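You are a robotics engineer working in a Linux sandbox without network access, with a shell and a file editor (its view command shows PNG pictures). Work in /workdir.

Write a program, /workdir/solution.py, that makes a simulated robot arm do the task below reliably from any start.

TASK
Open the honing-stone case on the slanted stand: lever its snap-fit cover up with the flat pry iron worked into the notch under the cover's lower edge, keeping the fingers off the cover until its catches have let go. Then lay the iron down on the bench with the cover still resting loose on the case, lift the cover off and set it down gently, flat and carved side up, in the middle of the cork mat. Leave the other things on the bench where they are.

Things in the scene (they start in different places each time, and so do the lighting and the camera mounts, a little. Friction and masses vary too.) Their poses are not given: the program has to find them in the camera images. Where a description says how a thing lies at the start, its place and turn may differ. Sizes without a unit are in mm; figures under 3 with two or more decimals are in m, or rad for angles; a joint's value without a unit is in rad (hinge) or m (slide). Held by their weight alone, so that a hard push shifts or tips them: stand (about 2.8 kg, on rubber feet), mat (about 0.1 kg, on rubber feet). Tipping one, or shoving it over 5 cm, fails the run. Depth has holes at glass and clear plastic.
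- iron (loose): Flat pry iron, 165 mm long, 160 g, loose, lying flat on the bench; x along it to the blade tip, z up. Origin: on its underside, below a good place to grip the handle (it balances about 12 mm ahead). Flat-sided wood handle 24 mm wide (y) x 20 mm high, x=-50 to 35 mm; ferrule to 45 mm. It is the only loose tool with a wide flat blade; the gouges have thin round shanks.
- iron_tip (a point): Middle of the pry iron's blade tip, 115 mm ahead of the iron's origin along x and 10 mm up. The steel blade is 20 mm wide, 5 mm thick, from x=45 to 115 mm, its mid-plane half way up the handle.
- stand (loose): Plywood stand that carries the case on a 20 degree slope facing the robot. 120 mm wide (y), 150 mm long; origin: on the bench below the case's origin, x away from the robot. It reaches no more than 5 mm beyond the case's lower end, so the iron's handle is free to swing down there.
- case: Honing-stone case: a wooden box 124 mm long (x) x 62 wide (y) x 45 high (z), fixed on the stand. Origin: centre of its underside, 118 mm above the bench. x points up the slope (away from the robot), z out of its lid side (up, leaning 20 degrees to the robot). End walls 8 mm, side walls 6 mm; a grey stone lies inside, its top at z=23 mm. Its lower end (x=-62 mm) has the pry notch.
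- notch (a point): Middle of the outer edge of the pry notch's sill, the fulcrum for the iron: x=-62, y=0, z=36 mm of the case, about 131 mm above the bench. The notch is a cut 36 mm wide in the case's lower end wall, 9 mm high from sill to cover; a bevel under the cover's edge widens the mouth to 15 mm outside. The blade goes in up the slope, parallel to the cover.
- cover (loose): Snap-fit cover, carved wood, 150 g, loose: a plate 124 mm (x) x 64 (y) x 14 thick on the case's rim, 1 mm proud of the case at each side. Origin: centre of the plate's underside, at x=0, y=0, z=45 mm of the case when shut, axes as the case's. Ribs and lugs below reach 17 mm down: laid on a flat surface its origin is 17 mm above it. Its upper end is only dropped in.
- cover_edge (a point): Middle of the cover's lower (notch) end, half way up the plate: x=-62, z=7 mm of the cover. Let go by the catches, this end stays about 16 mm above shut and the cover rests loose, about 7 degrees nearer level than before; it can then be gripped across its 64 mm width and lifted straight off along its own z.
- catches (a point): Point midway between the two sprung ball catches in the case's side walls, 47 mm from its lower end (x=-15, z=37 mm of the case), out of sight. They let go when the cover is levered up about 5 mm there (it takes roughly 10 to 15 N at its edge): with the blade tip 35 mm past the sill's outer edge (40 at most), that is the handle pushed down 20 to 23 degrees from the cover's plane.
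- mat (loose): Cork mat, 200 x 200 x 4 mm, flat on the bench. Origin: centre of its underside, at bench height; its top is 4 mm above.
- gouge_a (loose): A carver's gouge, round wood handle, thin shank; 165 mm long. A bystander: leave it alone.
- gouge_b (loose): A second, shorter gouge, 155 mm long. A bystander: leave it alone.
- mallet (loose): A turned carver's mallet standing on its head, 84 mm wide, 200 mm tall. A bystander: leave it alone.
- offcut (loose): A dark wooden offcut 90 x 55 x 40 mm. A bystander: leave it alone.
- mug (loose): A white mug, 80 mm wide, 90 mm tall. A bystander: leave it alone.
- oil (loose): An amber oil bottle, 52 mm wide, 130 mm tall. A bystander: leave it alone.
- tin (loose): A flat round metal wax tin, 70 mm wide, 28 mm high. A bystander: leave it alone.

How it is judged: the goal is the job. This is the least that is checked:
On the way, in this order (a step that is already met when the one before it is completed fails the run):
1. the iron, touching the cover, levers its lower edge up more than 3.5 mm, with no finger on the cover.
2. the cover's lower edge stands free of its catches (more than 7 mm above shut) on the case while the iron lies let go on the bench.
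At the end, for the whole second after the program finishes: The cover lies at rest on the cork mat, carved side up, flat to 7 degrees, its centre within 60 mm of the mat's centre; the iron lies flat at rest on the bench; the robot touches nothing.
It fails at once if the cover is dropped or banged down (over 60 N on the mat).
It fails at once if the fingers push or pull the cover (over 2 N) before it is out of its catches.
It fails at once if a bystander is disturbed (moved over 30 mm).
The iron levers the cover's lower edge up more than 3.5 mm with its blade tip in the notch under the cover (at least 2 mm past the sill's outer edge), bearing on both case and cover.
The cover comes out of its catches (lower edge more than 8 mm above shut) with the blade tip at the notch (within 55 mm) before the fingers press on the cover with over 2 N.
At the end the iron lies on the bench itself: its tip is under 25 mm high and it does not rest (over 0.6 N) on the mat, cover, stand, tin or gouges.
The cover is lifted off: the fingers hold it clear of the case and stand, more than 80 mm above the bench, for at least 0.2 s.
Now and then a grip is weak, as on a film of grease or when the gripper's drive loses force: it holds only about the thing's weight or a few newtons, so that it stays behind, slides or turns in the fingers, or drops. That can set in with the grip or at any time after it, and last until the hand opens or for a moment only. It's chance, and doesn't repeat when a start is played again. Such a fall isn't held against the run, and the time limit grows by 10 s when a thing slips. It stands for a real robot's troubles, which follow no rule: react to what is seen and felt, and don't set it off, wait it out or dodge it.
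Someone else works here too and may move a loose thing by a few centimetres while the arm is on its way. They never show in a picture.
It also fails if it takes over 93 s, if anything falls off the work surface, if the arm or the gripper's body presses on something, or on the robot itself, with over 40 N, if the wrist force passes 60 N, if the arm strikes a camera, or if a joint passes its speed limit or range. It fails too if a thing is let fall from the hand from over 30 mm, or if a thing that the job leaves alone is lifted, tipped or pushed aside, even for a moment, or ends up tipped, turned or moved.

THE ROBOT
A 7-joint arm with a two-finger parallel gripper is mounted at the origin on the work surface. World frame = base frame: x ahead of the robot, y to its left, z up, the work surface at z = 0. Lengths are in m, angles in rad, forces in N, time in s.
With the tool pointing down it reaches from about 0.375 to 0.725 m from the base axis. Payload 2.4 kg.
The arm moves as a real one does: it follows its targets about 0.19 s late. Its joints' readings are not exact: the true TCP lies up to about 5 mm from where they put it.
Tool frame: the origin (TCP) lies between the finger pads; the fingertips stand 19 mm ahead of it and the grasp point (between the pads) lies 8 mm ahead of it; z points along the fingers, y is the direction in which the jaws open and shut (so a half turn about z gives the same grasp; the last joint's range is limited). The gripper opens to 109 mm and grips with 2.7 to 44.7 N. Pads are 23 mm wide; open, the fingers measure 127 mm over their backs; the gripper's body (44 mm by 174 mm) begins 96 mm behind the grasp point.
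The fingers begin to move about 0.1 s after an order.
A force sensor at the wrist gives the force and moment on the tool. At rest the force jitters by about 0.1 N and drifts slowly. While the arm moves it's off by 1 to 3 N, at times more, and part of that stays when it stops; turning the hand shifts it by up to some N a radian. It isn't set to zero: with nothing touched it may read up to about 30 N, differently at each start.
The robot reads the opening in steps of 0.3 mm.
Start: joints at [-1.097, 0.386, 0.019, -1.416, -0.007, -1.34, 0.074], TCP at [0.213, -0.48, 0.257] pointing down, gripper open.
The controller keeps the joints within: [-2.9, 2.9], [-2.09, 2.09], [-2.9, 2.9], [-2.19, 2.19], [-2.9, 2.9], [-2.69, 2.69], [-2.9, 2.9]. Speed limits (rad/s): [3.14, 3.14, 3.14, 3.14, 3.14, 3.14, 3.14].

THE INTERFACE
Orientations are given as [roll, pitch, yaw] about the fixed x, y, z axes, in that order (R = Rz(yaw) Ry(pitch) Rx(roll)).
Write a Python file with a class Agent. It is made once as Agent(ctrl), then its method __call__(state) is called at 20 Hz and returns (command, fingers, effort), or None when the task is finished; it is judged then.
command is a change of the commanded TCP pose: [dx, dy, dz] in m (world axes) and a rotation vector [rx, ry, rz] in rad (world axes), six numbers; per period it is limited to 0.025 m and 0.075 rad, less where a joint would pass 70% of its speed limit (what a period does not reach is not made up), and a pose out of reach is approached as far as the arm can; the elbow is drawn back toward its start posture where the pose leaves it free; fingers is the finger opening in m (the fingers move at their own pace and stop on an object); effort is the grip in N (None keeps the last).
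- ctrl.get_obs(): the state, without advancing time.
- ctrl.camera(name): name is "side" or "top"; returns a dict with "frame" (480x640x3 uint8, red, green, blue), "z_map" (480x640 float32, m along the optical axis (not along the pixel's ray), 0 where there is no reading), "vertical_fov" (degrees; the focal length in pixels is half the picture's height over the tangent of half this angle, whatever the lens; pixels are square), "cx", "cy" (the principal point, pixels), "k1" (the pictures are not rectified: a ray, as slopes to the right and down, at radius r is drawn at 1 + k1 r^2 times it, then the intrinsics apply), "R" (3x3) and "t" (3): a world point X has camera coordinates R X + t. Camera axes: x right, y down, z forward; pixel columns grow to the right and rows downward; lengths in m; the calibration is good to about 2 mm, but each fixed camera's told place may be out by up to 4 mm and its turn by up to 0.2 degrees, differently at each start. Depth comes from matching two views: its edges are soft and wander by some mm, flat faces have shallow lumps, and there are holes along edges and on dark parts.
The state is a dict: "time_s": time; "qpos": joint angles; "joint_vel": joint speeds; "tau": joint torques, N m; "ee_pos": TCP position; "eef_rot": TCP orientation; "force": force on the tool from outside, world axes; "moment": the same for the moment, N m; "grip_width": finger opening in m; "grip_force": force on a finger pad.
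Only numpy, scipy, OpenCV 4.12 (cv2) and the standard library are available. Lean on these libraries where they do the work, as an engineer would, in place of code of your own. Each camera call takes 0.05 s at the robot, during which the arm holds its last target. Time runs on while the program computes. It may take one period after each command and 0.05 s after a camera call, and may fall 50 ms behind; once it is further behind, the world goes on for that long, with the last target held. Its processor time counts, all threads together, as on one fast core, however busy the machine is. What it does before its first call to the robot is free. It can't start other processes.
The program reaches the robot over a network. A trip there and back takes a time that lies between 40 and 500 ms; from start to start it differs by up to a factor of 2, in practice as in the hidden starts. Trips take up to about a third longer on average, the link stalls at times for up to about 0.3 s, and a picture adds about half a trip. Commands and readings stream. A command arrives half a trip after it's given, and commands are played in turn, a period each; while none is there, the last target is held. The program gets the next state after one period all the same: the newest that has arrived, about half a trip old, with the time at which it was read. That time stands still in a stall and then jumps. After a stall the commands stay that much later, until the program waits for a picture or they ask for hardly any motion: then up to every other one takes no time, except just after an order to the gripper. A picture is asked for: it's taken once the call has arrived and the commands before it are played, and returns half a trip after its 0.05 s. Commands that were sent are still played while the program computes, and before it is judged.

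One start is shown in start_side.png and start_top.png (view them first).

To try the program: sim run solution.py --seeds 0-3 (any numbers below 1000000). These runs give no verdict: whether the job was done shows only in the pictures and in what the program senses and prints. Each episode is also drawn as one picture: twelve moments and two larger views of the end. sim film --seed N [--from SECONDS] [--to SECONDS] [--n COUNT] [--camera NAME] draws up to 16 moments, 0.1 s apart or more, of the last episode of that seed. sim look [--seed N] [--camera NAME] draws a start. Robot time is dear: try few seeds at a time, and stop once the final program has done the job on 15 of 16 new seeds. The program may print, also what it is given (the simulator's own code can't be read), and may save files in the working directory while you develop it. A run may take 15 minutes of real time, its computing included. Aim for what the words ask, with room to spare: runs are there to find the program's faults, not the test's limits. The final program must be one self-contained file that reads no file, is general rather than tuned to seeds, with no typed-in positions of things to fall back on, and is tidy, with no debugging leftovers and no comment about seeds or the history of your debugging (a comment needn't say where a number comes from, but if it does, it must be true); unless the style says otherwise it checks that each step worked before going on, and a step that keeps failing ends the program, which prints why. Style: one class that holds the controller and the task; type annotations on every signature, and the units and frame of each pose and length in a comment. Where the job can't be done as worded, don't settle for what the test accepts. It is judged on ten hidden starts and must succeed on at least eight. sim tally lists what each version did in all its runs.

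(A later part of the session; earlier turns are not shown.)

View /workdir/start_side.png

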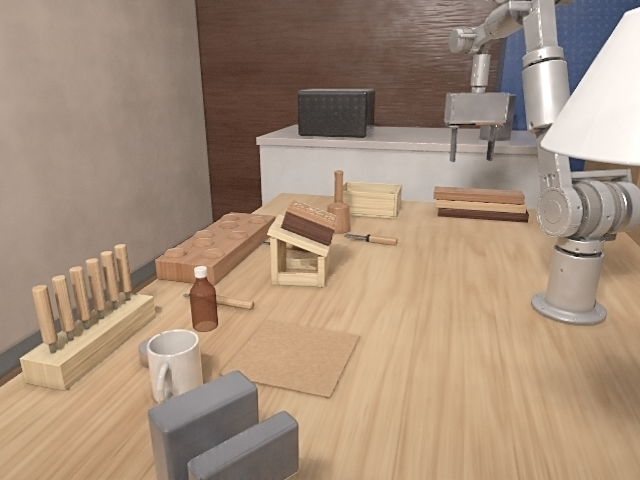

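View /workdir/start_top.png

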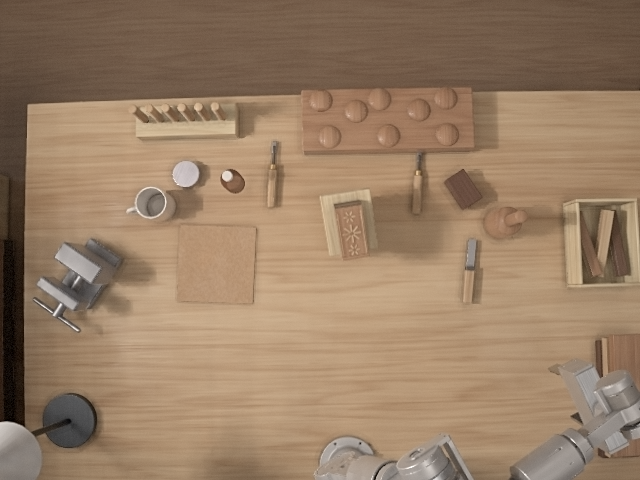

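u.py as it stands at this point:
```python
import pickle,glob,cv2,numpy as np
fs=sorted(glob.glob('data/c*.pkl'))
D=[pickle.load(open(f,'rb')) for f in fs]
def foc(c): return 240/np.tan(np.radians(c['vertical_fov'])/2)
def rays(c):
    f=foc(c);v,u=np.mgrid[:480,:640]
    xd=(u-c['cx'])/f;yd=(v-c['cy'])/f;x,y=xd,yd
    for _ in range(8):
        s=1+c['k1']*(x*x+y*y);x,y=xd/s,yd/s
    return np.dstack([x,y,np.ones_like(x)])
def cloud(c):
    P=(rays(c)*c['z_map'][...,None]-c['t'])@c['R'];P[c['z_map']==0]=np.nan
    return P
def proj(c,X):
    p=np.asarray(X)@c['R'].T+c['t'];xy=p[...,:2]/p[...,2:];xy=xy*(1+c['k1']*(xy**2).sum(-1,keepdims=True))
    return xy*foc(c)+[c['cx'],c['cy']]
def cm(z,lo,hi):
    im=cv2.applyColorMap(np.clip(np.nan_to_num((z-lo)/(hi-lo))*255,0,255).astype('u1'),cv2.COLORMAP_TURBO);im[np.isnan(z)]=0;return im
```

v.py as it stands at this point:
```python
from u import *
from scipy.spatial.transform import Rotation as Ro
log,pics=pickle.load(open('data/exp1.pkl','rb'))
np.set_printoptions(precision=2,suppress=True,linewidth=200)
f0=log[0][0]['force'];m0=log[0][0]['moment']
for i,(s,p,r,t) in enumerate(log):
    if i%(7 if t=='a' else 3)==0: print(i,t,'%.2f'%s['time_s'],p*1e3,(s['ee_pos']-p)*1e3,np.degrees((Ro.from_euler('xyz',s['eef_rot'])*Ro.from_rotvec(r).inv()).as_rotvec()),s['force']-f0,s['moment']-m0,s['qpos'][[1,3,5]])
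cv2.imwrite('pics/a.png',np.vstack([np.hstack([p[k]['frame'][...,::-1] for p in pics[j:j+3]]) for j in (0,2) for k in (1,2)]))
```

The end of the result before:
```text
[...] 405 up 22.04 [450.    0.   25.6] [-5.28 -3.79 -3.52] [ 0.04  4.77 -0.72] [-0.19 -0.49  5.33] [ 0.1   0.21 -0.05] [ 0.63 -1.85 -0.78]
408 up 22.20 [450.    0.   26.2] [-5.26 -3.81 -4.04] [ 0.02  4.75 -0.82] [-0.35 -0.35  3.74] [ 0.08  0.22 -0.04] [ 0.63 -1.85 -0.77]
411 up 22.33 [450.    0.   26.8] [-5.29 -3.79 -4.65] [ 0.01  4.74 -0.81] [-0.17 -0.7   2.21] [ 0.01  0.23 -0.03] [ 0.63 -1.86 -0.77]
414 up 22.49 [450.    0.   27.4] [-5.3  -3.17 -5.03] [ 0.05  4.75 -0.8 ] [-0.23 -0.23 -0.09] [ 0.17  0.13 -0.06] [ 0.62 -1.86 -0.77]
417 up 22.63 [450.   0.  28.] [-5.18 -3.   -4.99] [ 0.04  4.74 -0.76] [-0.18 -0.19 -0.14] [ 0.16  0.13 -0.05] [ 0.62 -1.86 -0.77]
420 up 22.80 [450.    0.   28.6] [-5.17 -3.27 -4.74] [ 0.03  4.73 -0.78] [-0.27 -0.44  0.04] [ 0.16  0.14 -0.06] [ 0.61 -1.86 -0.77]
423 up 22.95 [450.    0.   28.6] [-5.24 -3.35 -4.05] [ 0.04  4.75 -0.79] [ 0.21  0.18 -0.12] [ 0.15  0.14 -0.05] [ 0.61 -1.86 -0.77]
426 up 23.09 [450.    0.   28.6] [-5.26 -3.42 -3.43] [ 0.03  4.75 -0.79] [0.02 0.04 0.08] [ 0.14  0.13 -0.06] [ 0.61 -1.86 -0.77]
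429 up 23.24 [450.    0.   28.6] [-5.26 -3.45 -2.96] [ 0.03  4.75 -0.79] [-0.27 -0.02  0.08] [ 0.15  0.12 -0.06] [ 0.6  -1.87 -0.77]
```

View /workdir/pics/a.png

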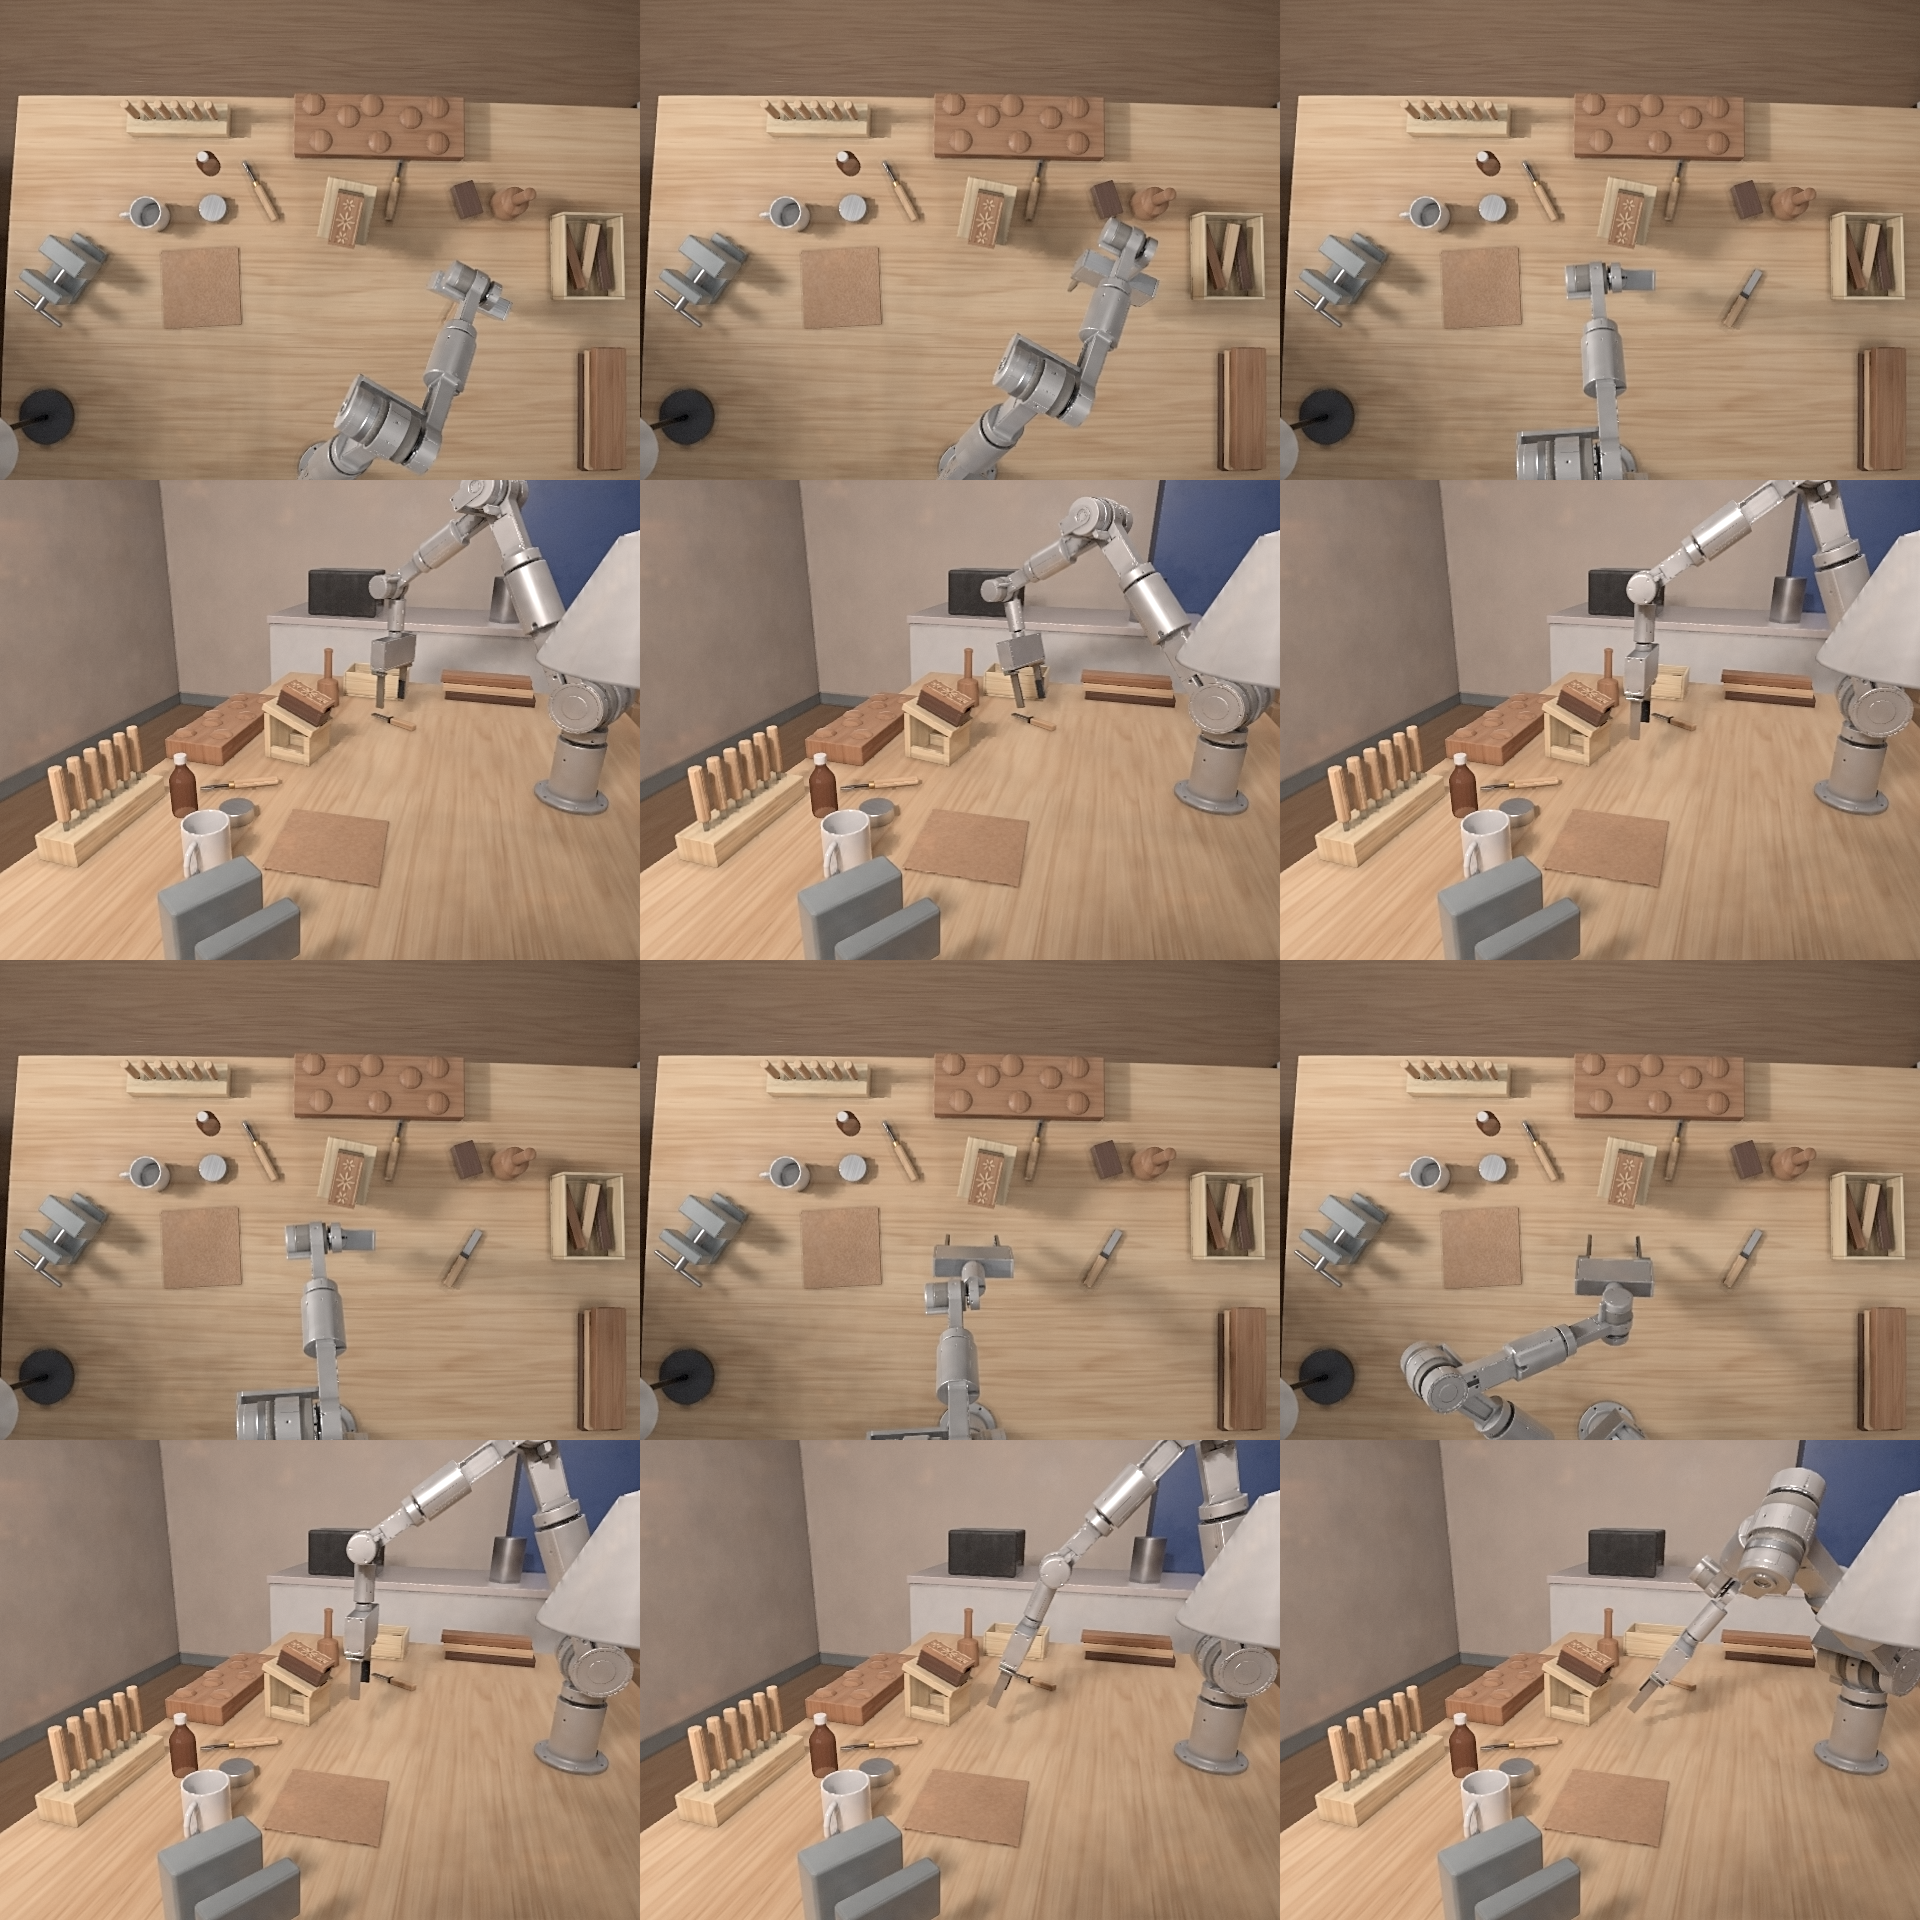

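```bash
cd /workdir; cat > kin.py <<'E'
from u import *
from scipy.spatial.transform import Rotation as Ro
from scipy.optimize import least_squares
np.set_printoptions(precision=4,suppress=True,linewidth=200)
log,pics=pickle.load(open('data/exp1.pkl','rb'))
Q=np.array([l[0]['qpos'] for l in log])[::4];P=np.array([l[0]['ee_pos'] for l in log])[::4];RR=Ro.from_euler('xyz',[l[0]['eef_rot'] for l in log][::4])
import itertools
def rots(Q,sg):
    R=Ro.identity(len(Q));out=[]
    for i in range(7):
        R=R*Ro.from_euler('zy'[i%2],sg[i]*Q[:,i]);out.append(R)
    return out
best=[]
for sg in itertools.product([1,-1],repeat=7):
    E=rots(Q,sg)[-1].inv()*RR; best.append(((E*E.mean().inv()).magnitude().mean(),sg,E.mean().as_rotvec()))
best.sort(key=lambda a:a[0]);print(best[:3])
sg=best[0][1];Rs=rots(Q,sg)
A=np.concatenate([r.as_matrix() for r in Rs],2).reshape(-1,21)
x=np.linalg.lstsq(A,P.ravel(),rcond=1e-5)[0];print(x.reshape(7,3),np.abs(A@x-P.ravel()).max())
E
python3 kin.py
```

```bash
cd /workdir; cat > v.py <<'E'
from u import *
def ortho(c,cx,cy,z,half=.11,res=.0008,slope=0):
    a=np.arange(half,-half,-res);X,Y=np.meshgrid(a,a,indexing='ij')
    uv=proj(c,np.dstack([X+cx,Y+cy,z+0*X])).astype('f4')
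    return cv2.remap(c['frame'],uv[...,0],uv[...,1],cv2.INTER_CUBIC)
rows=[[],[],[],[]]
for d,(u,v) in zip(D,[(233,260),(440,254),(463,296),(477,280),(441,300),(458,273)]):
    c=d['top'][0];p=np.nanmean(cloud(c)[v-2:v+2,u-2:u+2],(0,1));print(p)
    im=ortho(c,p[0],p[1],.012)
    L=np.log(im.astype('f4')+4)
    rows[0].append(im[...,::-1]);rows[1].append(cm(L[...,0]-L[...,2],-.1,.8))
for d,(u,v) in zip(D,[(300,245),(340,235),(348,215),(360,230),(348,218),(324,195)]):
    c=d['top'][0];p=np.nanmean(cloud(c)[v-2:v+2,u-2:u+2],(0,1));print(p)
    im=ortho(c,p[0],p[1],.17)
    L=np.log(im.astype('f4')+4)
    rows[2].append(im[...,::-1]);rows[3].append(cm(L[...,0]-L[...,1],0,.45))
cv2.imwrite('pics/a.png',np.vstack([np.hstack(r) for r in rows]))
r=[]
for d in D:
    L=np.log(cv2.GaussianBlur(d['top'][0]['frame'].astype('f4'),(0,0),1)+4)[150:400,120:520]
    a=L[...,0]-L[...,1]; b=L[...,0]-L[...,2]
    r.append(np.hstack([cm(a-np.median(a),-.1,.15),cm(b-np.median(b),-.2,.25)]))
cv2.imwrite('pics/b.png',np.hstack([np.vstack(r[:3]),np.vstack(r[3:])]))
E
python3 v.py
```

View /workdir/pics/a.png

View /workdir/pics/b.png

```text
[(np.float64(3.6596491477083585e-16), (1, 1, 1, -1, 1, -1, 1), array([0.    , 0.    , 3.1416])), (np.float64(0.37976159100238516), (1, -1, 1, 1, 1, 1, 1), array([-0.1125,  0.1033,  3.1379])), (np.float64(0.46721864122279483), (1, 1, 1, 1, -1, -1, -1), array([ 3.0607, -0.2026, -0.3972]))]
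[[ 0.      0.0318  0.2257]
 [-0.      0.0318  0.2338]
 [-0.     -0.0316  0.2338]
 [ 0.     -0.0316  0.178 ]
 [-0.     -0.018   0.178 ]
 [-0.     -0.018   0.1598]
 [ 0.     -0.      0.1598]] 1.0410509260205814e-15
```

```text
[0.54036064 0.26648984 0.01668833]
[ 0.53755955 -0.25242138  0.01718591]
[ 0.45265689 -0.34090136  0.01726489]
[ 0.48494549 -0.36775283  0.01352556]
[ 0.44174693 -0.26310913  0.01216876]
[ 0.48799085 -0.32007628  0.01301922]
[0.56161398 0.08632874 0.17792588]
[0.56840479 0.006338   0.17984788]
[ 0.63537858 -0.03446035  0.18163579]
[ 0.5972432  -0.0643669   0.17542058]
[ 0.62826808 -0.02004395  0.17667317]
[0.66769396 0.02082587 0.17901342]
```

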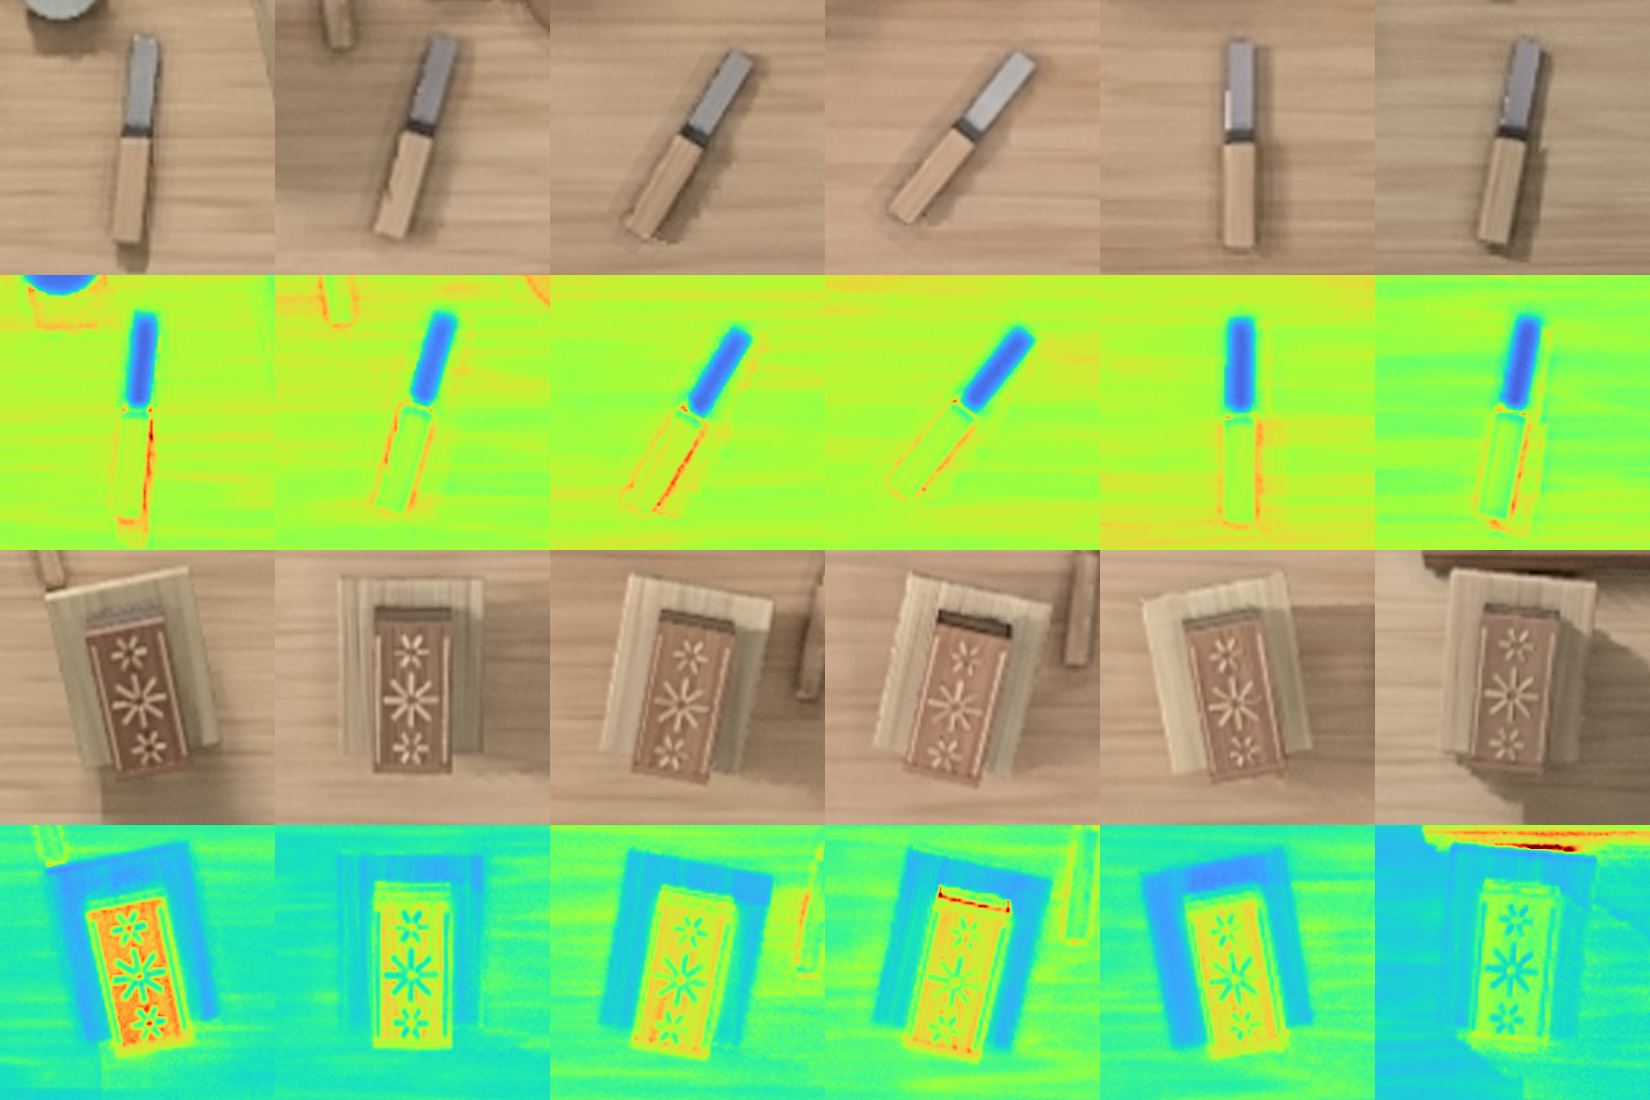

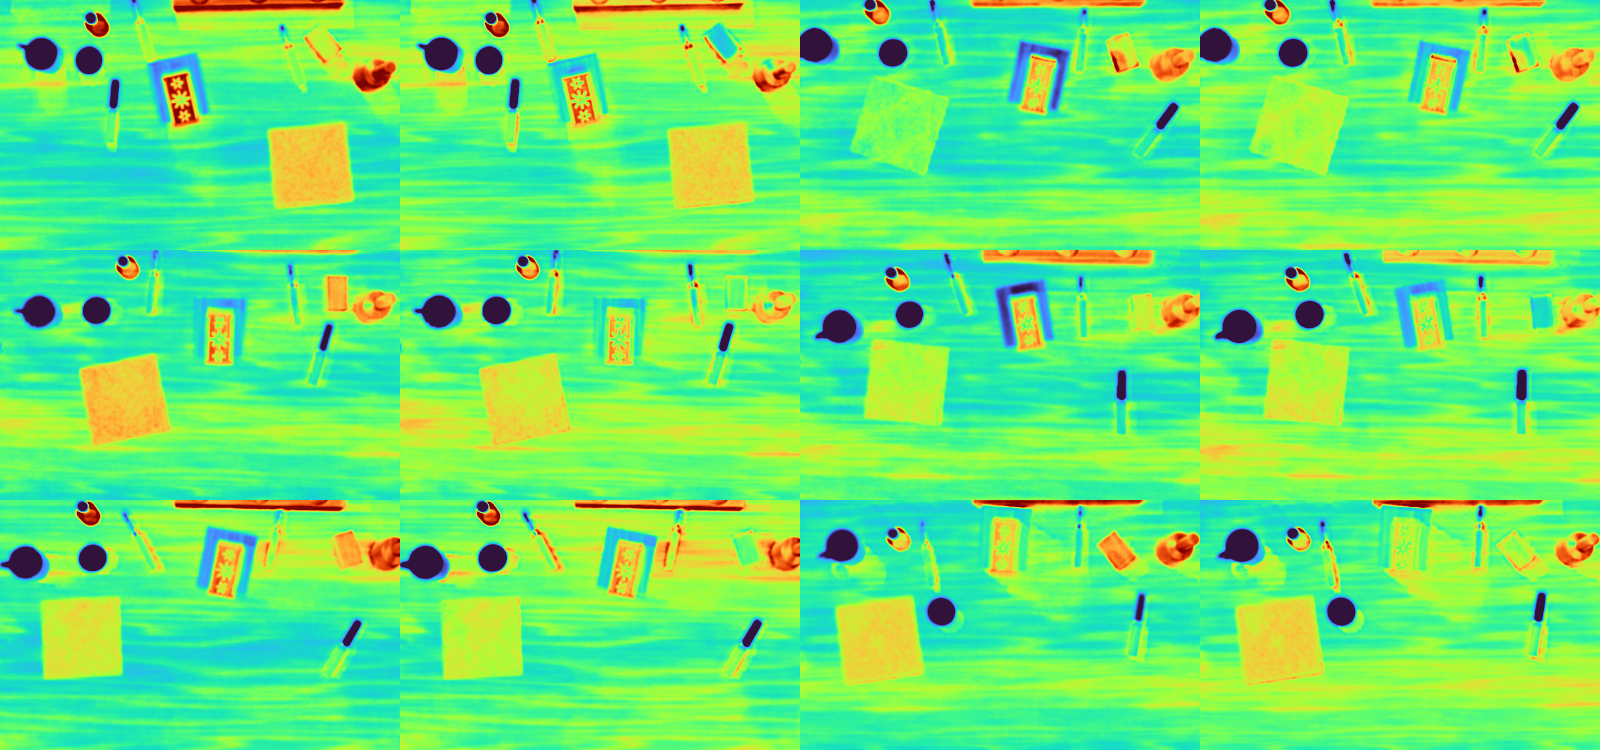

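```bash
cd /workdir; cat > v.py <<'E'
from u import *
from scipy.spatial.transform import Rotation as Ro
from scipy.optimize import minimize
def T(x,y,yaw):
    R=(Ro.from_euler('z',yaw)*Ro.from_euler('y',-np.radians(20))).as_matrix()
    return R,np.array([x,y,.118])
def samp(c,img,P):
    uv=proj(c,P).astype('f4');return cv2.remap(img,uv[...,0],uv[...,1],cv2.INTER_CUBIC)
a=np.arange(-.075,.07501,.0005);b=np.arange(-.045,.04501,.0005);X,Y=np.meshgrid(a,b,indexing='ij')
G=np.dstack([X,Y,0*X+.059])
out=[];ims=[]
for d,(u,v),yw in zip(D,[(300,245),(340,235),(348,215),(360,230),(348,218),(324,195)],[12,0,-9,-13,10,-3]):
    c=d['top'][0];p=np.nanmean(cloud(c)[v-2:v+2,u-2:u+2],(0,1))
    L=np.log(c['frame'].astype('f4').mean(2)+4);L=L-cv2.GaussianBlur(L,(0,0),1.5)
    m=(abs(X)<.056)&(abs(Y)<.029)
    def f(q):
        R,t=T(*q);I=samp(c,L,G[::3,::3]@R.T+t);mm=m[::3,::3]
        return -((I*I[::-1])[mm].mean()+(I*I[:,::-1])[mm].mean())
    best=min((minimize(f,[p[0]+.02+dx,p[1]+dy,np.radians(yw)],method='Nelder-Mead',options=dict(initial_simplex=np.array([p[0]+.02+dx,p[1]+dy,np.radians(yw)])+np.vstack([[0,0,0],np.diag([.002,.002,.03])]),xatol=1e-5,fatol=1e-8)) for dx in(-.006,0,.006) for dy in (-.004,0,.004)),key=lambda r:r.fun)
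    print(best.x,best.fun);R,t=T(*best.x);ims.append(samp(c,c['frame'],G@R.T+t)[::-1,::-1,::-1])
    s=d['side'][0];im=cv2.resize(s['frame'][...,::-1],None,fx=4,fy=4,interpolation=cv2.INTER_CUBIC)
    for z in(0,.045,.059):
        q=proj(s,np.array([[-.062,.031,z],[.062,.031,z],[.062,-.031,z],[-.062,-.031,z]])@R.T+t)*4+1.5
        cv2.polylines(im,[q.astype('i4')],True,(0,255,0),1)
    u0,v0=q.mean(0).astype(int);out.append(im[v0-100:v0+200,u0-170:u0+170])
av=np.mean(ims,0);av=np.clip((av-av.mean())*2+128,0,255).astype('u1');av=cv2.resize(av,None,fx=3,fy=3,interpolation=cv2.INTER_CUBIC)
for k in range(-7,8): cv2.line(av,(0,451+k*60),(15,451+k*60),(255,0,0))
for k in range(-4,5): cv2.line(av,(271+k*60,0),(271+k*60,15),(255,0,0))
cv2.rectangle(av,(271-192,451-372),(271+192,451+372),(0,255,0))
o=np.vstack([np.hstack(out[i:i+2]) for i in(0,2,4)])
cv2.imwrite('pics/a.png',np.hstack([av[:900],o]))
E
python3 v.py
```

View /workdir/pics/a.png

```text
[0.57614162 0.09011644 0.19624157] -0.030810929834842682
[ 0.58373796  0.00750772 -0.00546178] -0.02052347920835018
[ 0.66033241 -0.03638646 -0.1840547 ] -0.008719454519450665
[ 0.61935033 -0.06685685 -0.22045342] -0.010530940257012844
[ 0.64049042 -0.01327347  0.18845217] -0.0077293310314416885
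[ 0.68132717  0.01971194 -0.09997476] -0.013698624446988106
```

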